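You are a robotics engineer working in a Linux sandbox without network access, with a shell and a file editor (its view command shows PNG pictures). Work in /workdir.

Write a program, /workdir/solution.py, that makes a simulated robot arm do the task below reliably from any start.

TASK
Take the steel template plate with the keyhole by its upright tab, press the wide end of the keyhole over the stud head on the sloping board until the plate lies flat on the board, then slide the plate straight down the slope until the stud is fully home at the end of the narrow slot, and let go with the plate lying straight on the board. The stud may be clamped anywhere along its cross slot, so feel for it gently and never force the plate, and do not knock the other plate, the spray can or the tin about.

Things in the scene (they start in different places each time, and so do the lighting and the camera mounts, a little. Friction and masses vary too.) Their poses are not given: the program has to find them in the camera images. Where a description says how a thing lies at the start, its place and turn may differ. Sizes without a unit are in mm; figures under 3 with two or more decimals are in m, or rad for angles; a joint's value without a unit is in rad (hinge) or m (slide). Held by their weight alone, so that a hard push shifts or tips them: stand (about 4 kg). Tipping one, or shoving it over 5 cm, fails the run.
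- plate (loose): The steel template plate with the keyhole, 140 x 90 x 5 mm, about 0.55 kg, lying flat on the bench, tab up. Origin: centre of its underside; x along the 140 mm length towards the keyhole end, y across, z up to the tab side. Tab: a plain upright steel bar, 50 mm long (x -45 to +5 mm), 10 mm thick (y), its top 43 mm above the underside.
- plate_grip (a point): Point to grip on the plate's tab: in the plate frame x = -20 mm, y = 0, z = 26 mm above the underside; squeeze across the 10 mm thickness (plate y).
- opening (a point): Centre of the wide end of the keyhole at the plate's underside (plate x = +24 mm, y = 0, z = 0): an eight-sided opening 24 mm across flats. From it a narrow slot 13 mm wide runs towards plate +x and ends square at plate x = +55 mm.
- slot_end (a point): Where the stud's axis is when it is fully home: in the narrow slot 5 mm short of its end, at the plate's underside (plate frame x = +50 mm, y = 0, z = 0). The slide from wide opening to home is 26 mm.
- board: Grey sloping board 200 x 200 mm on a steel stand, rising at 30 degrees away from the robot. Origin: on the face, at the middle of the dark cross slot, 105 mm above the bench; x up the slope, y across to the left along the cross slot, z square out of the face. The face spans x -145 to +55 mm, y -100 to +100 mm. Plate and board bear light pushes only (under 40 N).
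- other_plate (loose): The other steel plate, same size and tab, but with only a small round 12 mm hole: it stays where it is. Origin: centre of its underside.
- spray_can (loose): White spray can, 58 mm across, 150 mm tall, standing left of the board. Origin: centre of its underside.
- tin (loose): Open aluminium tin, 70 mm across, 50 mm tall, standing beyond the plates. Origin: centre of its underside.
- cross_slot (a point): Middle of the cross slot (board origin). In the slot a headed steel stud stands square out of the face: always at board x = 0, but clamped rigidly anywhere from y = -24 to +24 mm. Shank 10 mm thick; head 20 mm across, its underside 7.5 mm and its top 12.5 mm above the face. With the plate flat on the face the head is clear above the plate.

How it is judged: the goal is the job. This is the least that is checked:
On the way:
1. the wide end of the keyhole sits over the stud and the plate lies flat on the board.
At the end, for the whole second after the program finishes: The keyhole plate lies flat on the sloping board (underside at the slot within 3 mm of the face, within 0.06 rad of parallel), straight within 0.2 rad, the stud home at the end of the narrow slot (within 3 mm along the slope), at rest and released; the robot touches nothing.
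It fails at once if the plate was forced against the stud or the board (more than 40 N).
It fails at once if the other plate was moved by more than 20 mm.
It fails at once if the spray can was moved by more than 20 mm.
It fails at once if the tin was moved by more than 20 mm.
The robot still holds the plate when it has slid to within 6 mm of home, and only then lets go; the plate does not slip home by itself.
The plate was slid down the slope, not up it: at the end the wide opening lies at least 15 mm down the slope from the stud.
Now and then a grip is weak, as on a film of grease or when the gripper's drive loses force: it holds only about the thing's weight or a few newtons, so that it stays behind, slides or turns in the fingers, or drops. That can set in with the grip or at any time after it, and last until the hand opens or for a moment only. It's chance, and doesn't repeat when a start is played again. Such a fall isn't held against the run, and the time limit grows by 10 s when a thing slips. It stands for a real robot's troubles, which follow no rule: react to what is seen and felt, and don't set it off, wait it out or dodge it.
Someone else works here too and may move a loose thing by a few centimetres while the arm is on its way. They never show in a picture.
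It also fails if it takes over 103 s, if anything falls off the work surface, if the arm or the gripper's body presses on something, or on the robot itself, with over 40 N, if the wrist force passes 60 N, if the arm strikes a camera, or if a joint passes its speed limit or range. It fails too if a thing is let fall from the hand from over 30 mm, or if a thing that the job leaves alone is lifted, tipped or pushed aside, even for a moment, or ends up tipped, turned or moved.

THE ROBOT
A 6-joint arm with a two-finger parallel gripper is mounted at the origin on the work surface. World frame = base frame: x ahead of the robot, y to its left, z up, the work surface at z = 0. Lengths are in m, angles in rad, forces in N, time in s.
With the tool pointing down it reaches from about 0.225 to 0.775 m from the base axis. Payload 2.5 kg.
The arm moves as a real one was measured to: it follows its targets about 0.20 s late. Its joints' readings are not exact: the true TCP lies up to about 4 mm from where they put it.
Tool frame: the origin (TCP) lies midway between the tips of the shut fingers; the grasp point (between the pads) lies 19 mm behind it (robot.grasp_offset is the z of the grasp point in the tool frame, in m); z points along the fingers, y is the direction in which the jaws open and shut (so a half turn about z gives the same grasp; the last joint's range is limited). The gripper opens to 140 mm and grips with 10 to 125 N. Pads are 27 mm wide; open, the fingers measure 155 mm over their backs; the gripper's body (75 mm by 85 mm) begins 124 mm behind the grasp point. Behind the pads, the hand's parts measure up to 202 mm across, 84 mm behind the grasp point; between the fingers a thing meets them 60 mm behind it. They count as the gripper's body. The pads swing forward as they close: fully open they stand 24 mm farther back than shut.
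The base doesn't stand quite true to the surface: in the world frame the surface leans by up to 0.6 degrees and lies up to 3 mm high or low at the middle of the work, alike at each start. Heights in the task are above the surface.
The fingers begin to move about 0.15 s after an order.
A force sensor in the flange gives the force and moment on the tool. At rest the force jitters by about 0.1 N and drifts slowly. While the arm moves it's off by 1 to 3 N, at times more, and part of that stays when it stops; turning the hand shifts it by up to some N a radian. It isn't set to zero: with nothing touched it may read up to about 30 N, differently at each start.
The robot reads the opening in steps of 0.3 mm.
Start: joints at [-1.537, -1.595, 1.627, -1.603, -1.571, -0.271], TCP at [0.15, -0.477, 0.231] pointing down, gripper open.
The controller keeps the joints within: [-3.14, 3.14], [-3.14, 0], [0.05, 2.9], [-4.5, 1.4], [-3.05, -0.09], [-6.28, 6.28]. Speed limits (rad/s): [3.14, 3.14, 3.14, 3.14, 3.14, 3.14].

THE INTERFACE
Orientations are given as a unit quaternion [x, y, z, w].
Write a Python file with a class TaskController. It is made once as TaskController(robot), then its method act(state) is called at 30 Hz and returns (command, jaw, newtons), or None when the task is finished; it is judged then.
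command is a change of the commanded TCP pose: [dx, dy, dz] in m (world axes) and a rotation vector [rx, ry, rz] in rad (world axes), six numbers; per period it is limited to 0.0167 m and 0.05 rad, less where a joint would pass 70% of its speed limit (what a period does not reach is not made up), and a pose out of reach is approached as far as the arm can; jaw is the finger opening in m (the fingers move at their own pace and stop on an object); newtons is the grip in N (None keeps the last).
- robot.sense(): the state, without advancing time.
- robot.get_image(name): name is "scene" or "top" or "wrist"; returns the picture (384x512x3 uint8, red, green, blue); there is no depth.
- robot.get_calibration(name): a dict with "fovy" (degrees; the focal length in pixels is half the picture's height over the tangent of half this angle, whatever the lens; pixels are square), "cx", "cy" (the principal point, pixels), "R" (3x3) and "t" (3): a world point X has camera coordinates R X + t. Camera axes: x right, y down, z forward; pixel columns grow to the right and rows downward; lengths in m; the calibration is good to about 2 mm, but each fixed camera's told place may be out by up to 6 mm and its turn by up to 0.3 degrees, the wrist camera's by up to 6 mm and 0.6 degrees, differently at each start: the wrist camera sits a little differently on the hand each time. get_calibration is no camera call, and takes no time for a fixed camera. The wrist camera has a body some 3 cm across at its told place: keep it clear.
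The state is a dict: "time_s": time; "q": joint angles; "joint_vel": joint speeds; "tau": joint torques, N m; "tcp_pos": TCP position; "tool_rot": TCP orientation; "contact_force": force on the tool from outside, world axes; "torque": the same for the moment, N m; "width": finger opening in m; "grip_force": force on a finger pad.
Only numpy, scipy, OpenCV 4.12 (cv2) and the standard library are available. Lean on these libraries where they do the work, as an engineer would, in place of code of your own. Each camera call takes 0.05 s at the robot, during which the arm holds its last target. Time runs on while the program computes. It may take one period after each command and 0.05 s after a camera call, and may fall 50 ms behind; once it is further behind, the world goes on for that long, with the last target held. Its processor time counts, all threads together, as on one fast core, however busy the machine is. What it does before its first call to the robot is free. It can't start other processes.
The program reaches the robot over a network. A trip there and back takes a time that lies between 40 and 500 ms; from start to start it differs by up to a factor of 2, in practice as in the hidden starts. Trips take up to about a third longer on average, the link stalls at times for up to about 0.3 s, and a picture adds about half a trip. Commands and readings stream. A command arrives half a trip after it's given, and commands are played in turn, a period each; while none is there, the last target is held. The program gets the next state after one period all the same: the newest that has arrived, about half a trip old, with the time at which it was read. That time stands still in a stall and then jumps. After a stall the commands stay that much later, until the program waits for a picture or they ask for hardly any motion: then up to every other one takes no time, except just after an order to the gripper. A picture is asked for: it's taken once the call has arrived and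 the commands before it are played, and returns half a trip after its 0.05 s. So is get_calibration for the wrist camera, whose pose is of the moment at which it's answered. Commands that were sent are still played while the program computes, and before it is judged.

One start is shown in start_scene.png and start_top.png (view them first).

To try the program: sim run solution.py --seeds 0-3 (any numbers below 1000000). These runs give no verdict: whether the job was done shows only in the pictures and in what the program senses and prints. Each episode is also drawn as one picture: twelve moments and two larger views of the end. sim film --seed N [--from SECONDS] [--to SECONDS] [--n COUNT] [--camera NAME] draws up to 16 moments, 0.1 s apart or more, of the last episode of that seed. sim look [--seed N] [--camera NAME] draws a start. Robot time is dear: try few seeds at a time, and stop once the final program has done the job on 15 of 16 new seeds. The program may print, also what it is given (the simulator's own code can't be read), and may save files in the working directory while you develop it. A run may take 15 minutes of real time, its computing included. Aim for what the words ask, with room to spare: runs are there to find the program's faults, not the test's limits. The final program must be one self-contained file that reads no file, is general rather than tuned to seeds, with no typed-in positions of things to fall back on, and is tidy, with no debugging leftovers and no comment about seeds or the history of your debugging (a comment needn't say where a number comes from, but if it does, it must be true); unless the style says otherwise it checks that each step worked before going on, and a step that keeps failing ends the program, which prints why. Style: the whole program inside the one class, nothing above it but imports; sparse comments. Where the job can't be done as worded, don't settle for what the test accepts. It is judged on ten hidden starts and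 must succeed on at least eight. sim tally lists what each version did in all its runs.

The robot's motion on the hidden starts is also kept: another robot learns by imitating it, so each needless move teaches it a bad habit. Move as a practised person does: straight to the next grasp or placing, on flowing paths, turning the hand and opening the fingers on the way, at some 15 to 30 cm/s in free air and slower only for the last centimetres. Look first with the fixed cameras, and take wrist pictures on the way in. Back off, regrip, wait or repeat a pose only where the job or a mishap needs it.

View /workdir/start_scene.png

View /workdir/start_top.png

```bash
cd /workdir; ls -la; sim --help; sim run --help; sim look --help; sim film --help; nproc; python3 -V
```

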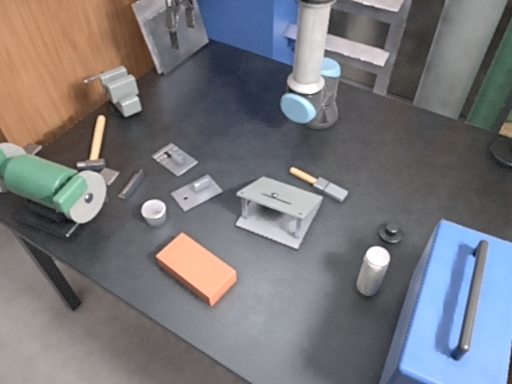

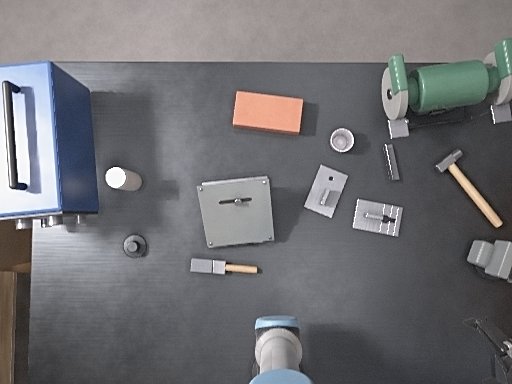

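```text
total 540
drwxr-xr-x  3 agent agent   4096 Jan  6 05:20 .
drwxr-xr-x 23 root  root    4096 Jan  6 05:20 ..
drwxr-xr-x  2 agent agent   4096 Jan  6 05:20 pics
-rw-r--r--  1 agent agent 275472 Jan  1  1970 start_scene.png
-rw-r--r--  1 agent agent 259324 Jan  1  1970 start_top.png
usage: sim [-h] {run,look,film,tally} ...

positional arguments:
  {run,look,film,tally}

options:
  -h, --help            show this help message and exit
usage: sim run [-h] [--seeds SEEDS] [--film] program

positional arguments:
  program

options:
  -h, --help     show this help message and exit
  --seeds SEEDS
  --film
usage: sim look [-h] [--seed SEED] [--camera CAMERA]

options:
  -h, --help       show this help message and exit
  --seed SEED
  --camera CAMERA
usage: sim film [-h] [--seed SEED] [--from START] [--to STOP] [--n N]
                [--camera CAMERA]

options:
  -h, --help       show this help message and exit
  --seed SEED
  --from START
  --to STOP
  --n N
  --camera CAMERA
4
Python 3.13.15
```

```bash
cd /workdir; for s in 1 2 3; do sim look --seed $s --camera top; done; sim look --seed 1 --camera wrist; sim look --seed 1; ls pics; sim tally; python3 -c "import cv2,scipy,numpy;print(cv2.__version__,scipy.__version__,numpy.__version__)"; pip list 2>/dev/null
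```

```text
picture: /workdir/pics/look_1.png
picture: /workdir/pics/look_2.png
picture: /workdir/pics/look_3.png
picture: /workdir/pics/look_4.png
picture: /workdir/pics/look_5.png
look_1.png
look_2.png
look_3.png
look_4.png
look_5.png
no runs yet
4.12.0 1.16.1 2.3.5
```

```bash
cd /workdir; python3 -c "
import cv2,numpy as np
a=[cv2.imread(f'pics/look_{i}.png') for i in range(1,6)]
print([x.shape for x in a])
a=[cv2.resize(x,(768,576),interpolation=cv2.INTER_CUBIC) for x in a]
cv2.imwrite('m.png',np.vstack([np.hstack(a[:2]),np.hstack(a[2:4])]))
"
```

View /workdir/m.png

```text
[(384, 512, 3), (384, 512, 3), (384, 512, 3), (384, 512, 3), (384, 512, 3)]
```

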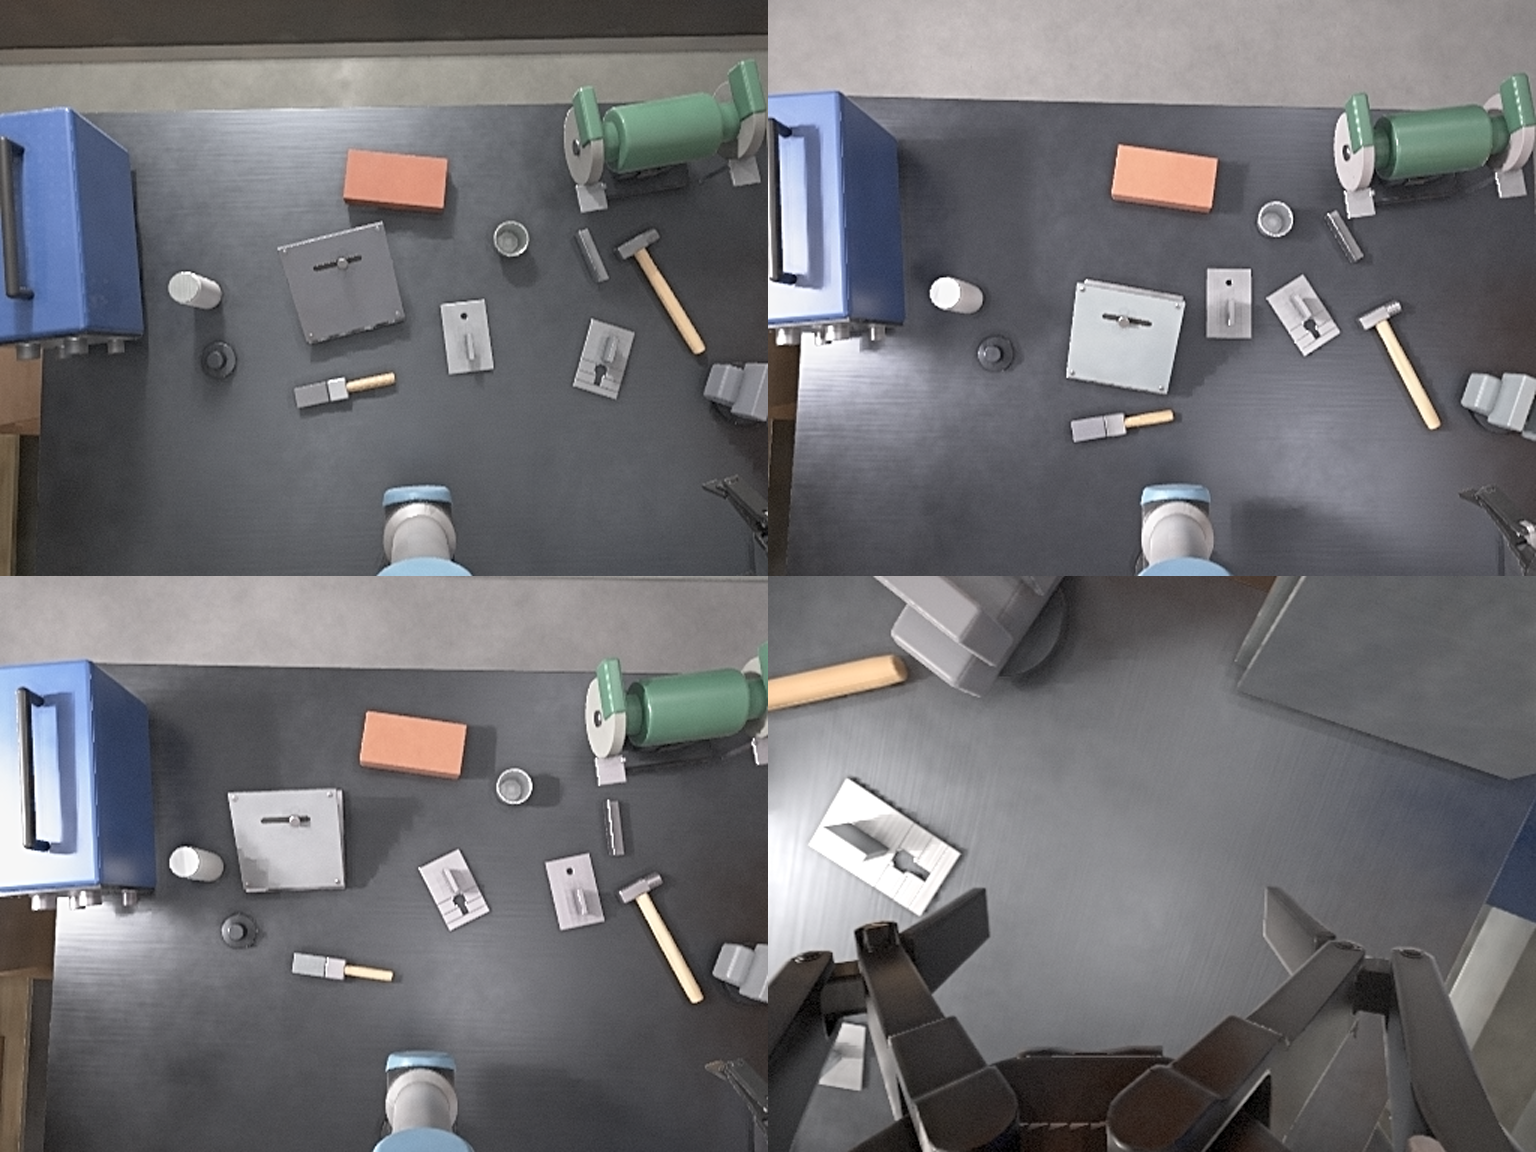

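```bash
cd /workdir; mkdir -p data; cat > grab.py <<'E'
import numpy as np, pickle, os, time
class TaskController:
    def __init__(s, robot):
        s.r=robot
    def act(s, st):
        d={'st':st}
        for n in ('top','scene','wrist'):
            d[n]=s.r.get_image(n); d[n+'_c']=s.r.get_calibration(n)
            print(n, s.r.sense()['time_s'], d[n+'_c'])
        print(st, s.r.grasp_offset, [a for a in dir(s.r) if a[0]!='_'])
        k=len([f for f in os.listdir('data') if f.startswith('g')])
        pickle.dump(d,open(f'data/g{k}_{os.getpid()}.pkl','wb'))
        return None
E
time sim run grab.py --seeds 0-3; ls data; sim tally
```

```text
seed 0: ran (2.04 s)
  peaks (forces smoothed over 0.04 s; joint_speed as a share of its limit): {'wrist_N': 0.02, 'joint_speed': 0.0}
  printed:
    top 0.1583 {'fovy': 50.099262844114406, 'cx': 261.4457246574446, 'cy': 194.04703035750492, 'R': array([[-7.34448262e-03, -9.99972916e-01, -4.74697516e-04],
           [-9.96828547e-01,  7.35900343e-03, -7.92382092e-02],
           [ 7.92395564e-02, -1.08771615e-04, -9.96855597e-01]]), 't': array([0.03874184, 0.55596895, 1.18717778])}
    scene 0.3833 {'fovy': 47.152982423749364, 'cx': 253.73653963184327, 'cy': 196.33639036913516, 'R': array([[-0.58123308,  0.81362936,  0.01324273],
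           [ 0.62261745,  0.45514029, -0.63654916],
           [-0.52394238, -0.36173827, -0.77112243]]), 't': array([ 0.26775042, -0.30345955,  1.64269389])}
    wrist 0.6917 {'fovy': 70.07145111981731, 'cx': 256.89099244047037, 'cy': 187.26646355181833, 'R': array([[-9.54366906e-01, -2.98635921e-01,  6.28301745e-04],
           [-2.92677320e-01,  9.35738747e-01,  1.96806969e-01],
           [-5.93615567e-02,  1.87642168e-01, -9.80442055e-01]]), 't': array([-0.00986902,  0.46520643,  0.557949  ])}
    {'time_s': 0.0, 'q': array([-1.537296, -1.5945  ,  1.6272  , -1.6035  , -1.5708  , -0.271308]), 'joint_vel': array([ 0.0003049 , -0.00031896, -0.00077556, -0.00057921, -0.00116724,
           -0.00020263]), 'tau': array([ 1.42465143e-01, -2.23763926e+01, -2.36889627e+01, -2.70552561e+00,
           -7.65181232e-03,  2.69322120e-02]), 'tcp_pos': array([ 0.15005826, -0.47696014,  0.23119886]), 'tool_rot': array([ 8.06259990e-01, -5.91561348e-01, -3.08107461e-07,  2.57900905e-06]), 'contact_force': array([ 2.39172696,  4.18642417, -6.98607574]), 'torque': array([ 0.14038679, -0.01591924,  0.03959255]), 'grip_force': 0.0, 'width': 0.140012} -0.0188 ['PlanningError', 'get_calibration', 'get_image', 'grasp_offset', 'sense']
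seed 1: ran (2.11 s)
  peaks (forces smoothed over 0.04 s; joint_speed as a share of its limit): {'wrist_N': 0.02, 'joint_speed': 0.0}
  printed:
    top 0.1583 {'fovy': 50.099262844114406, 'cx': 261.4457246574446, 'cy': 194.04703035750492, 'R': array([[-0.02013638, -0.99978416, -0.00511552],
           [-0.99583635,  0.02051134, -0.08882148],
           [ 0.08890724,  0.00330568, -0.99603442]]), 't': array([0.06059563, 0.55117669, 1.20421666])}
    scene 0.4083 {'fovy': 47.152982423749364, 'cx': 253.73653963184327, 'cy': 196.33639036913516, 'R': array([[-0.55469947,  0.83197202,  0.01144809],
           [ 0.63488726,  0.4321104 , -0.64046762],
           [-0.53779797, -0.34799881, -0.76789985]]), 't': array([ 0.24785008, -0.31924784,  1.61331581])}
    wrist 0.75 {'fovy': 70.07145111981731, 'cx': 256.89099244047037, 'cy': 187.26646355181833, 'R': array([[-9.54366871e-01, -2.98636033e-01,  6.28272936e-04],
           [-2.92677450e-01,  9.35738758e-01,  1.96806723e-01],
           [-5.93614783e-02,  1.87641935e-01, -9.80442104e-01]]), 't': array([-0.00987155,  0.46520719,  0.55794549])}
    {'time_s': 0.0, 'q': array([-1.537296, -1.5945  ,  1.6272  , -1.6035  , -1.5708  , -0.271296]), 'joint_vel': array([-0.00036374,  0.00015239, -0.00063295, -0.00021703,  0.00069339,
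            0.00064104]), 'tau': array([  0.15703162, -22.46447601, -23.65571694,  -2.69555006,
             0.06657571,   0.0626161 ]), 'tcp_pos': array([ 0.15005826, -0.47696014,  0.23119886]), 'tool_rot': array([ 8.06256441e-01, -5.91566186e-01, -3.08091987e-07,  2.57901089e-06]), 'contact_force': array([ 0.5100239 , -4.28370342, -1.80935045]), 'torque': array([0.01796773, 0.00436353, 0.01162355]), 'grip_force': 0.0, 'width': 0.140012} -0.0188 ['PlanningError', 'get_calibration', 'get_image', 'grasp_offset', 'sense']
seed 2: ran (2.06 s)
  peaks (forces smoothed over 0.04 s; joint_speed as a share of its limit): {'wrist_N': 0.02, 'joint_speed': 0.0}
  printed:
    top 0.1583 {'fovy': 50.099262844114406, 'cx': 261.4457246574446, 'cy': 194.04703035750492, 'R': array([[ 0.01472105, -0.99961941,  0.0233309 ],
           [-0.99632237, -0.01663429, -0.08405374],
           [ 0.08440984, -0.02200774, -0.99618805]]), 't': array([0.02626684, 0.55926585, 1.21221815])}
    scene 0.3583 {'fovy': 47.152982423749364, 'cx': 253.73653963184327, 'cy': 196.33639036913516, 'R': array([[-0.57410894,  0.81872532, -0.00936872],
           [ 0.62893814,  0.43364181, -0.64528412],
           [-0.52424778, -0.37635573, -0.76388522]]), 't': array([ 0.28656767, -0.31469299,  1.6443017 ])}
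    wrist 0.7083 {'fovy': 70.07145111981731, 'cx': 256.89099244047037, 'cy': 187.26646355181833, 'R': array([[-9.54366840e-01, -2.98636134e-01,  6.28292026e-04],
           [-2.92677537e-01,  9.35738701e-01,  1.96806864e-01],
           [-5.93615584e-02,  1.87642058e-01, -9.80442075e-01]]), 't': array([-0.00987341,  0.4652134 ,  0.5579427 ])}
    {'time_s': 0.0, 'q': array([-1.537296, -1.5945  ,  1.6272  , -1.6035  , -1.5708  , -0.271296]), 'joint_vel': array([-0.00048432, -0.00045131,  0.00080761,  0.00017208,  0.00022487,
           -0.00091361]), 'tau': array([ 1.42706452e-01, -2.25236866e+01, -2.36915878e+01, -2.70686470e+00,
           -1.55673658e-03, -4.83228337e-02]), 'tcp_pos': array([ 0.15005826, -0.47696014,  0.23119886]), 'tool_rot': array([ 8.06256441e-01, -5.91566186e-01, -3.08091987e-07,  2.57901089e-06]), 'contact_force': array([-0.18249304, -1.39173653, -6.07314688]), 'torque': array([ 0.0300087 , -0.09100957,  0.02139149]), 'grip_force': 0.0, 'width': 0.140012} -0.0188 ['PlanningError', 'get_calibration', 'get_image', 'grasp_offset', 'sense']
seed 3: ran (2.28 s)
  peaks (forces smoothed over 0.04 s; joint_speed as a share of its limit): {'wrist_N': 0.02, 'joint_speed': 0.0}
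  printed:
    top 0.2 {'fovy': 50.099262844114406, 'cx': 261.4457246574446, 'cy': 194.04703035750492, 'R': array([[ 0.02333623, -0.99966219, -0.01144187],
           [-0.99826229, -0.02268105, -0.05438729],
           [ 0.0541094 ,  0.01269118, -0.99845436]]), 't': array([0.04886879, 0.53599636, 1.2269681 ])}
    scene 0.4833 {'fovy': 47.152982423749364, 'cx': 253.73653963184327, 'cy': 196.33639036913516, 'R': array([[-5.71843088e-01,  8.20362875e-01, -4.85438836e-04],
           [ 6.29683413e-01,  4.38548405e-01, -6.41228583e-01],
           [-5.25827235e-01, -3.66987806e-01, -7.67349770e-01]]), 't': array([ 0.28579339, -0.3143899 ,  1.63989457])}
    wrist 0.9083 {'fovy': 70.07145111981731, 'cx': 256.89099244047037, 'cy': 187.26646355181833, 'R': array([[-9.54366930e-01, -2.98635845e-01,  6.28280942e-04],
           [-2.92677254e-01,  9.35738786e-01,  1.96806884e-01],
           [-5.93614970e-02,  1.87642098e-01, -9.80442072e-01]]), 't': array([-0.00987013,  0.4652081 ,  0.55794723])}
    {'time_s': 0.0, 'q': array([-1.537296, -1.5945  ,  1.6272  , -1.6035  , -1.5708  , -0.271296]), 'joint_vel': array([-0.00064356,  0.00046505,  0.00029855,  0.00036455, -0.00055202,
           -0.00068655]), 'tau': array([ 8.64857765e-02, -2.26231664e+01, -2.37067207e+01, -2.63150440e+00,
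            3.01409804e-02, -9.56945165e-03]), 'tcp_pos': array([ 0.15005826, -0.47696014,  0.23119886]), 'tool_rot': array([ 8.06256441e-01, -5.91566186e-01, -3.08091987e-07,  2.57901089e-06]), 'contact_force': array([2.06499359, 0.18923558, 0.5786812 ]), 'torque': array([-0.01024773, -0.02563365,  0.02305886]), 'grip_force': 0.0, 'width': 0.140012} -0.0188 ['PlanningError', 'get_calibration', 'get_image', 'grasp_offset', 'sense']
4 run
g0_1150.pkl
g1_1152.pkl
g2_1151.pkl
g3_1149.pkl
version 1, grab.py: 4 runs, on seeds 0-3; peak wrist force 0 N, highest fall 0 mm, largest shift of a thing to be left alone 0 mm
The program as it stands hasn't run.

real	0m3.491s
user	0m0.022s
sys	0m0.004s
```

```bash
cd /workdir; cat > v.py <<'E'
import pickle,glob,numpy as np,cv2
from scipy.spatial.transform import Rotation as Ro
np.set_printoptions(precision=4,suppress=True)
rows=[]
for f in sorted(glob.glob('data/g*')):
    d=pickle.load(open(f,'rb'))
    c=d['wrist_c'];Rt=Ro.from_quat(d['st']['tool_rot']).as_matrix()
    print(f,Rt.T@c['R'].T, Rt.T@(-c['R'].T@c['t']-d['st']['tcp_pos']))
    for n in('top','scene'):
        c=d[n+'_c'];print(-c['R'].T@c['t'])
    c=d['top_c'];f=192/np.tan(np.radians(c['fovy'])/2);K=np.array([[f,0,c['cx']],[0,f,c['cy']],[0,0,1]])
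    A=np.array([[0,-.001,.8],[-.001,0,.3],[0,0,1]])
    H=K@np.c_[c['R'][:,:2],c['t']]@A
    rows.append(cv2.warpPerspective(d['top'][...,::-1],H,(900,550),flags=cv2.WARP_INVERSE_MAP|cv2.INTER_CUBIC))
cv2.imwrite('m.png',np.vstack([np.hstack(rows[:2]),np.hstack(rows[2:4])]))
E
python3 v.py
for s in $(seq 10 33); do sim look --seed $s --camera top; done | tail -1
python3 -c "
import cv2,numpy as np
a=[cv2.imread(f'pics/look_{i}.png')[70:330,90:480] for i in range(6,30)]
cv2.imwrite('m2.png',np.vstack([np.hstack(a[i:i+4]) for i in range(0,24,4)]))
"
```

View /workdir/m.png

View /workdir/m2.png

```text
data/g0_1150.pkl [[-0.0015 -0.9804 -0.1968]
 [ 1.     -0.0016  0.0003]
 [-0.0006 -0.1968  0.9804]] [ 0.0659  0.0105 -0.2243]
[0.443  0.0453 1.2487]
[1.2078 0.4932 1.0316]
data/g1_1152.pkl [[-0.0015 -0.9804 -0.1968]
 [ 1.     -0.0016  0.0003]
 [-0.0006 -0.1968  0.9804]] [ 0.0659  0.0105 -0.2243]
[0.4545 0.0622 1.254 ]
[1.2245 0.5207 1.0557]
data/g2_1151.pkl [[-0.0015 -0.9804 -0.1968]
 [ 1.     -0.0016  0.0003]
 [-0.0006 -0.1968  0.9804]] [ 0.0659  0.0105 -0.2243]
[0.4675 0.0454 1.2548]
[1.2237 0.5052 1.0569]
data/g3_1149.pkl [[-0.0015 -0.9804 -0.1968]
 [ 1.     -0.0016  0.0003]
 [-0.0006 -0.1968  0.9804]] [ 0.0659  0.0105 -0.2243]
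[0.4604 0.0348 1.2275]
[1.2052 0.5145 1.07  ]
picture: /workdir/pics/look_29.png
```

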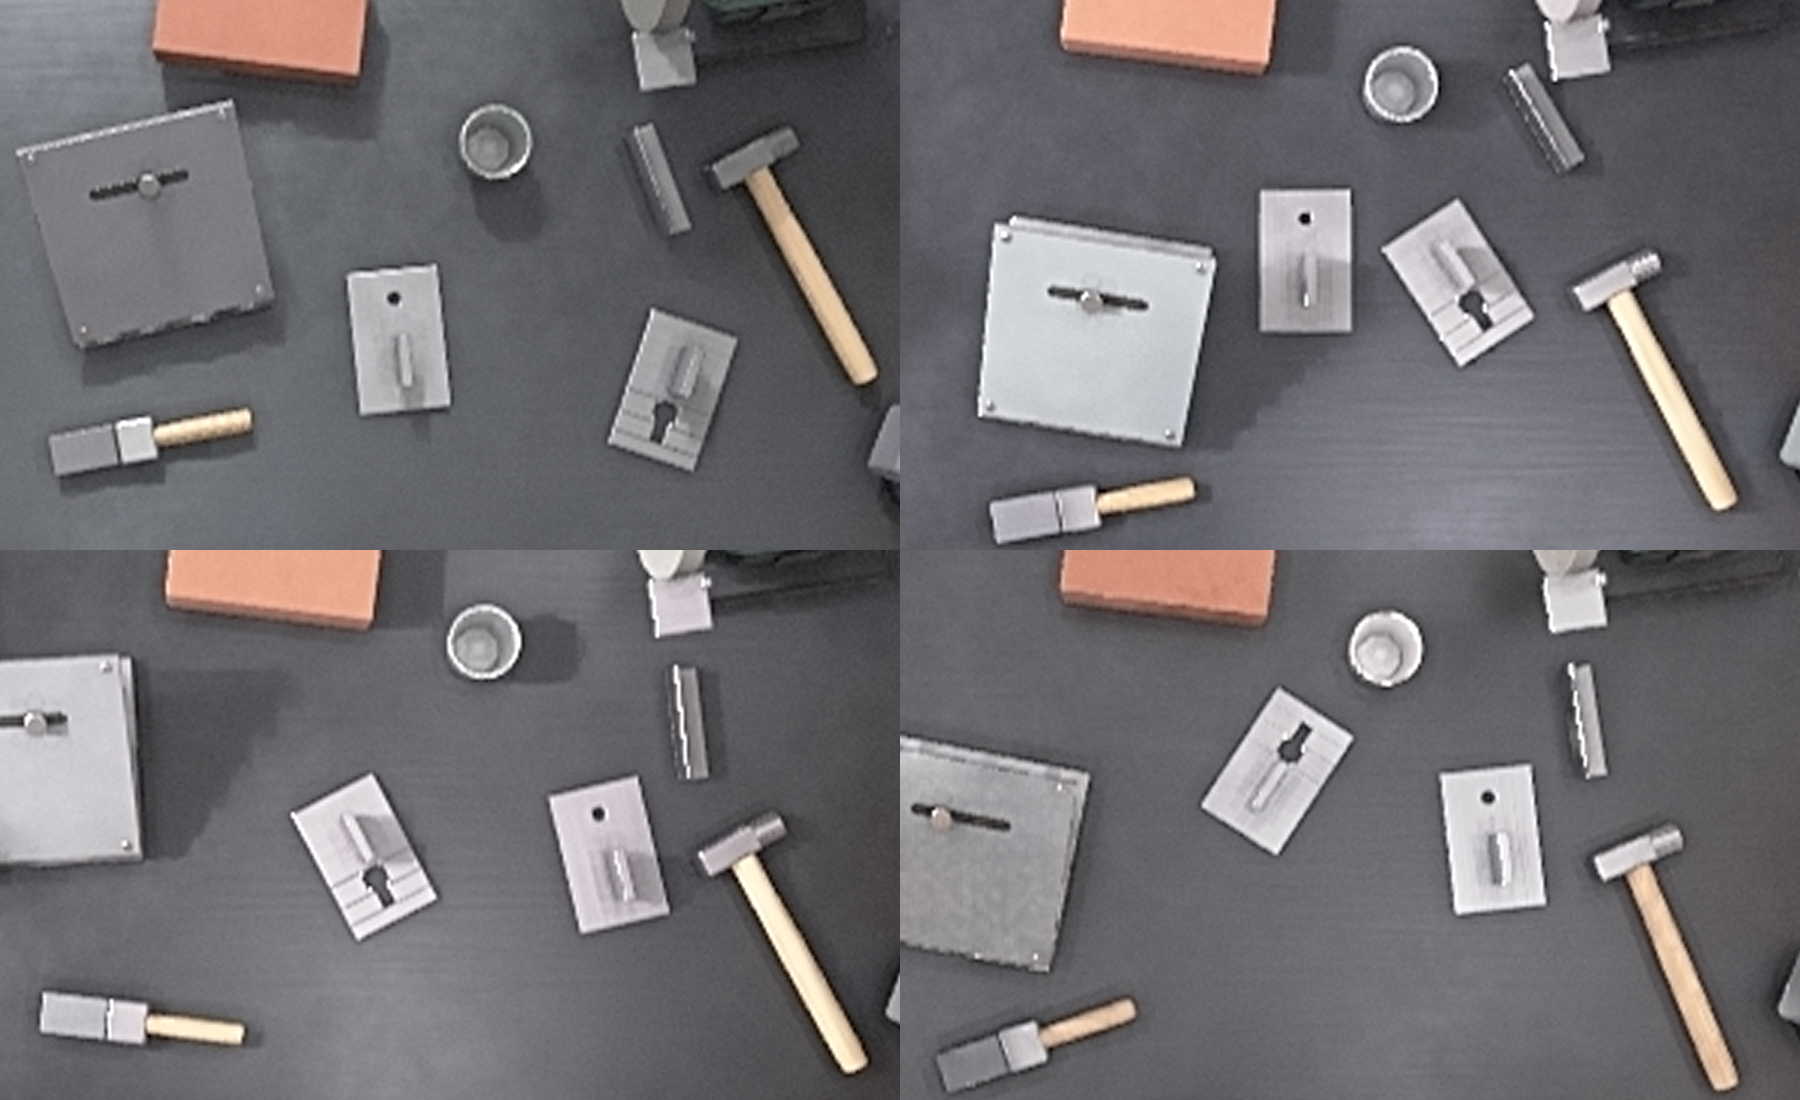

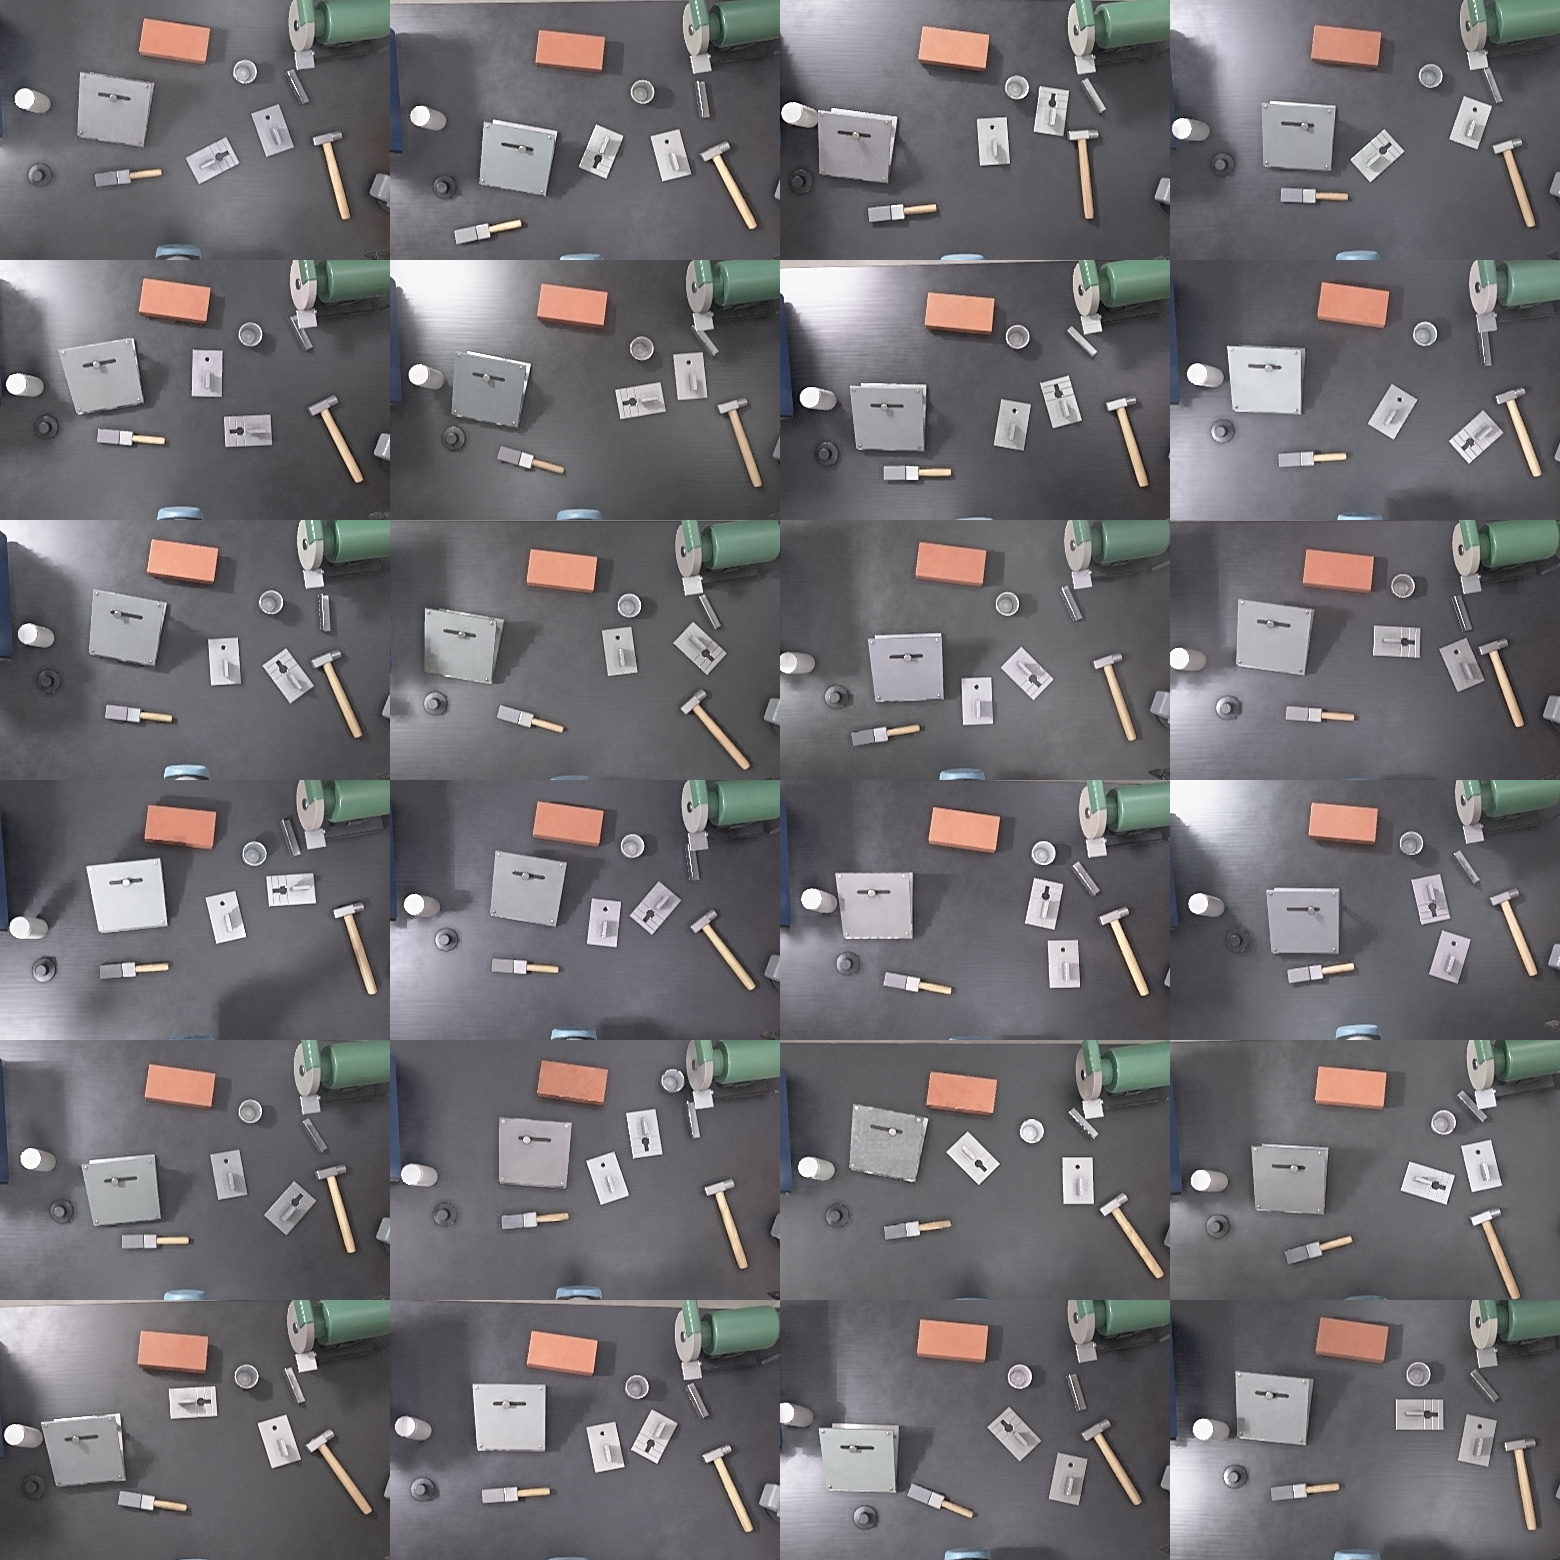

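```bash
cd /workdir; cat > vis.py <<'E'
import cv2
import numpy as np
from scipy.optimize import least_squares
from scipy.spatial.transform import Rotation


class Vision:
    KEYHOLE = [(55, 6.5), (34.5, 6.5), (29, 12), (19, 12), (12, 5), (12, -5), (19, -12), (29, -12), (34.5, -6.5), (55, -6.5)]

    def build_models(self):
        self.rim = self.edges([(70, 45), (-70, 45), (-70, -45), (70, -45)], 5, 5)
        self.keyhole = self.edges(self.KEYHOLE[::-1], 5, 2)
        self.plate_edges = np.vstack([self.rim, self.keyhole])
        self.face = self.edges([(55, 100), (-145, 100), (-145, -100), (55, -100)], 0, 8)
        slot = self.edges([(5.5, -40), (-5.5, -40), (-5.5, 40), (5.5, 40)], 0, 3)
        self.slot = slot[np.abs(slot[:, 4]) > 0.5]
        self.board_edges = np.vstack([self.face, self.slot])

    @staticmethod
    def edges(corners, z, step):
        """Rows of (point, tangent) along a polygon given in mm, the bright side on the left."""
        rows = []
        corners = np.c_[np.array(corners, float), np.full(len(corners), z)]
        for a, b in zip(corners, np.roll(corners, -1, 0)):
            length = np.linalg.norm(b - a)
            n = max(1, int(length / step))
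            rows += [np.r_[(a + (b - a) * s) / 1000, (b - a) / length] for s in np.arange(1, n + 1) / (n + 1)]
        return np.array(rows)

    @staticmethod
    def pose(pos=(0, 0, 0), yaw=0.0, pitch=0.0):
        T = np.eye(4)
        T[:3, :3] = Rotation.from_euler("ZY", [yaw, pitch]).as_matrix()
        T[:3, 3] = pos
        return T

    @staticmethod
    def nudged(T, d):
        """T moved by d = (shift, rotation vector), both in T's own frame."""
        D = np.eye(4)
        D[:3, :3] = cv2.Rodrigues(np.array(d[3:], float))[0]
        D[:3, 3] = d[:3]
        return T @ D

    @staticmethod
    def make_view(image, cal):
        f = image.shape[0] / 2 / np.tan(np.radians(cal["fovy"]) / 2)
        K = np.array([[f, 0, cal["cx"]], [0, f, cal["cy"]], [0, 0, 1]])
        R, t = np.array(cal["R"]), np.array(cal["t"])
        grey = cv2.cvtColor(image, cv2.COLOR_RGB2GRAY).astype(np.float32)
        return {"P": K @ np.c_[R, t], "eye": -R.T @ t, "grey": cv2.GaussianBlur(grey, (0, 0), 0.6)}

    @staticmethod
    def project(view, T, points):
        M = view["P"] @ T
        h = points @ M[:, :3].T + M[:, 3]
        return h[:, :2] / h[:, 2:]

    @staticmethod
    def sample(view, uv):
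        return cv2.remap(view["grey"], uv.astype(np.float32), None, cv2.INTER_CUBIC, borderMode=cv2.BORDER_REPLICATE)

    def match_edges(self, view, T, model, reach, signed):
        uv = self.project(view, T, model[:, :3])
        along = self.project(view, T, model[:, :3] + 1e-3 * model[:, 3:]) - uv
        normal = np.c_[along[:, 1], -along[:, 0]] / np.linalg.norm(along, axis=1)[:, None]
        s = np.arange(-reach - 1, reach + 1.01, 0.5)
        profile = self.sample(view, uv[:, None] + s[None, :, None] * normal[:, None])
        slope = profile[:, 2:] - profile[:, :-2]
        slope = slope if signed else np.abs(slope)
        left, mid, right, s = slope[:, :-2], slope[:, 1:-1], slope[:, 2:], s[2:-2]
        peaks = np.where((mid >= left) & (mid > right), mid, 0)
        pick = np.arange(len(uv)), np.argmax(peaks * np.exp(-(s / reach) ** 2), axis=1)
        bend = np.minimum(left[pick] - 2 * mid[pick] + right[pick], -1e-6)
        offset = s[pick[1]] + np.clip(0.25 * (left[pick] - right[pick]) / bend, -0.5, 0.5)
        inside = np.all((uv > 3) & (uv < np.array(view["grey"].shape[::-1]) - 4), axis=1)
        weight = np.clip((peaks[pick] - 1.5) / 5, 0, 1) * inside
        return uv + offset[:, None] * normal, normal, offset, weight

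    def fit(self, view, T, model, sigma, reaches, signed=False, place=None):
        place = place or (lambda d: self.nudged(T, d))
        sigma = np.array(sigma, float)
        x = np.zeros(len(sigma))
        for reach in reaches:
            target, normal, _, weight = self.match_edges(view, place(x * sigma), model, reach, signed)

            def residual(x):
                uv = self.project(view, place(x * sigma), model[:, :3])
                r = np.sum((uv - target) * normal, axis=1)
                c = 0.25 * reach
                return np.r_[weight * np.sign(r) * c * np.sqrt(np.log1p((r / c) ** 2)), x]
            x = least_squares(residual, x, method="lm", max_nfev=40, xtol=1e-3, ftol=1e-3).x
        return place(x * sigma)

    def support(self, view, T, model, signed=False):
        _, _, offset, weight = self.match_edges(view, T, model, 2, signed)
        return np.mean(weight * (np.abs(offset) < 0.9))

    def plan_view(self, view, z, cell):
        origin = np.array([0.1, -0.75])
        A = np.array([[cell, 0, origin[0]], [0, cell, origin[1]], [0, 0, z], [0, 0, 1]])
        size = (int(0.75 / cell), int(1.5 / cell))
        flat = cv2.warpPerspective(view["grey"], view["P"] @ A, size, flags=cv2.WARP_INVERSE_MAP | cv2.INTER_LINEAR,
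                                   borderMode=cv2.BORDER_REPLICATE)
        return flat, origin

    @staticmethod
    def box(length, width, yaw, cell):
        n = int(np.hypot(length, width) / 2 / cell) + 2
        y, x = np.mgrid[-n:n + 1, -n:n + 1]
        u, v = x * np.cos(yaw) + y * np.sin(yaw), y * np.cos(yaw) - x * np.sin(yaw)
        return (np.clip(length / 2 / cell - abs(u) + 0.5, 0, 1) * np.clip(width / 2 / cell - abs(v) + 0.5, 0, 1)).astype(np.float32)

    def box_candidates(self, view, z, length, width, yaws, sign, count):
        cell = 0.003
        flat, origin = self.plan_view(view, z, cell)
        gx, gy = cv2.Sobel(flat, -1, 1, 0, scale=1 / 8), cv2.Sobel(flat, -1, 0, 1, scale=1 / 8)
        norm = np.hypot(gx, gy) + 5
        flux = -sign * (cv2.Sobel(gx / norm, -1, 1, 0) + cv2.Sobel(gy / norm, -1, 0, 1))
        scores = np.array([cv2.filter2D(flux, -1, self.box(length, width, yaw, cell)) for yaw in yaws])
        best = scores.max(axis=0)
        found = []
        for _ in range(count):
            col, row = cv2.minMaxLoc(best)[3]
            found.append((np.r_[origin + cell * np.array([col, row]), z], yaws[np.argmax(scores[:, row, col])]))
            cv2.circle(best, (col, row), int(0.03 / cell), -1e9, -1)
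        return found

    def find_plate(self, view, dbg=None):
        best, best_score = None, 0.5
        for pos, yaw in self.box_candidates(view, 0.005, 0.14, 0.09, np.radians(np.arange(0, 180, 6)), 1, 4):
            T = self.fit(view, self.pose(pos - [0, 0, 0.005], yaw), self.rim, [.01, .01, 1e-5, 1e-5, 1e-5, .1], [3, 2], True)
            for T in (T, T @ self.pose(yaw=np.pi)):
                score = self.support(view, T, self.rim, True) * self.support(view, T, self.keyhole, True)
                if dbg is not None: dbg.append(round(score, 2))
                if score > best_score:
                    best, best_score = T, score
        return best

    def find_board(self, view, dbg=None):
        best, best_score = None, 0.3
        for pos, yaw in self.box_candidates(view, 0.105, 0.010, 0.09, np.radians(np.arange(-40, 41, 5)), -1, 12):
            place = lambda d: self.pose(pos + [d[0], d[1], 0], yaw + d[2], -np.pi / 6)
            T = self.fit(view, None, self.board_edges, [.01, .01, .1], [5, 3, 2], place=place)
            score = self.support(view, T, self.face) * self.support(view, T, self.slot, True)
            if dbg is not None: dbg.append(round(score, 2))
            if score > best_score:
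                best, best_score = T, score
        return best
E
cat > t1.py <<'E'
import pickle,glob,time
from vis import *
cv2.setNumThreads(1)
V=Vision();V.build_models()
ds=[pickle.load(open(f,'rb')) for f in sorted(glob.glob('data/g*'))]
items=[(d['top'],d['top_c']) for d in ds]+[(cv2.imread(f'pics/look_{i}.png')[...,::-1].copy(),ds[0]['top_c']) for i in range(6,30)]
out=[]
for im,c in items:
    v=V.make_view(im,c);a=[];b=[];t=time.time()
    P=V.find_plate(v,a);t1=time.time();B=V.find_board(v,b)
    print(np.sort(a)[::-1][:3],np.sort(b)[::-1][:3],np.argmax(b),round(t1-t,2),round(time.time()-t1,2))
    o=im[...,::-1].copy()
    for T,m in((P,V.plate_edges),(B,V.board_edges)):
        if T is not None:
            for u in V.project(v,T,m[:,:3]).round().astype(int): o[u[1],u[0]]=(0,0,255)
    out.append(o[90:300,100:480])
cv2.imwrite('m.png',np.vstack([np.hstack(out[i:i+4]) for i in range(0,28,4)]))
E
python3 t1.py
```

View /workdir/m.png

```text
[1.   0.52 0.35] [0.73 0.2  0.11] 9 0.16 0.17
[1.   0.38 0.29] [0.76 0.26 0.25] 1 0.14 0.17
[1.   0.43 0.4 ] [0.67 0.24 0.23] 4 0.13 0.17
[1.   0.55 0.34] [0.57 0.19 0.18] 3 0.14 0.17
[1.   0.5  0.39] [0.73 0.18 0.18] 1 0.14 0.18
[1.   0.38 0.31] [0.21 0.18 0.13] 8 0.13 0.17
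[1.   0.33 0.32] [0.6  0.16 0.15] 9 0.13 0.17
[1.   0.47 0.41] [0.73 0.15 0.14] 9 0.13 0.17
[1.   0.38 0.26] [0.52 0.11 0.11] 7 0.13 0.17
[1.   0.45 0.39] [0.21 0.14 0.14] 11 0.13 0.17
[1.   0.49 0.26] [0.69 0.19 0.16] 7 0.13 0.17
[0.98 0.47 0.29] [0.73 0.22 0.21] 2 0.13 0.17
[1.   0.39 0.33] [0.68 0.17 0.15] 7 0.14 0.17
[1.   0.37 0.37] [0.73 0.21 0.16] 4 0.13 0.17
[1.   0.46 0.29] [0.69 0.21 0.16] 10 0.14 0.17
[0.98 0.54 0.38] [0.38 0.17 0.14] 5 0.13 0.16
[1.   0.3  0.27] [0.4  0.39 0.25] 11 0.13 0.17
[1.   0.28 0.25] [0.23 0.18 0.17] 0 0.14 0.17
[1.   0.34 0.25] [0.25 0.21 0.19] 1 0.14 0.17
[1.   0.33 0.29] [0.67 0.15 0.12] 5 0.13 0.17
[1.   0.29 0.28] [0.81 0.21 0.19] 9 0.14 0.17
[1.   0.36 0.36] [0.62 0.16 0.12] 5 0.14 0.17
[1.   0.5  0.49] [0.24 0.14 0.14] 7 0.14 0.17
[0.97 0.47 0.46] [0.2  0.17 0.12] 2 0.14 0.17
[1.   0.47 0.29] [0.55 0.14 0.14] 6 0.14 0.17
[1.   0.46 0.28] [0.67 0.26 0.22] 4 0.13 0.16
[1.   0.35 0.33] [0.66 0.18 0.17] 4 0.13 0.17
[0.89 0.48 0.35] [0.39 0.23 0.16] 11 0.14 0.18
```

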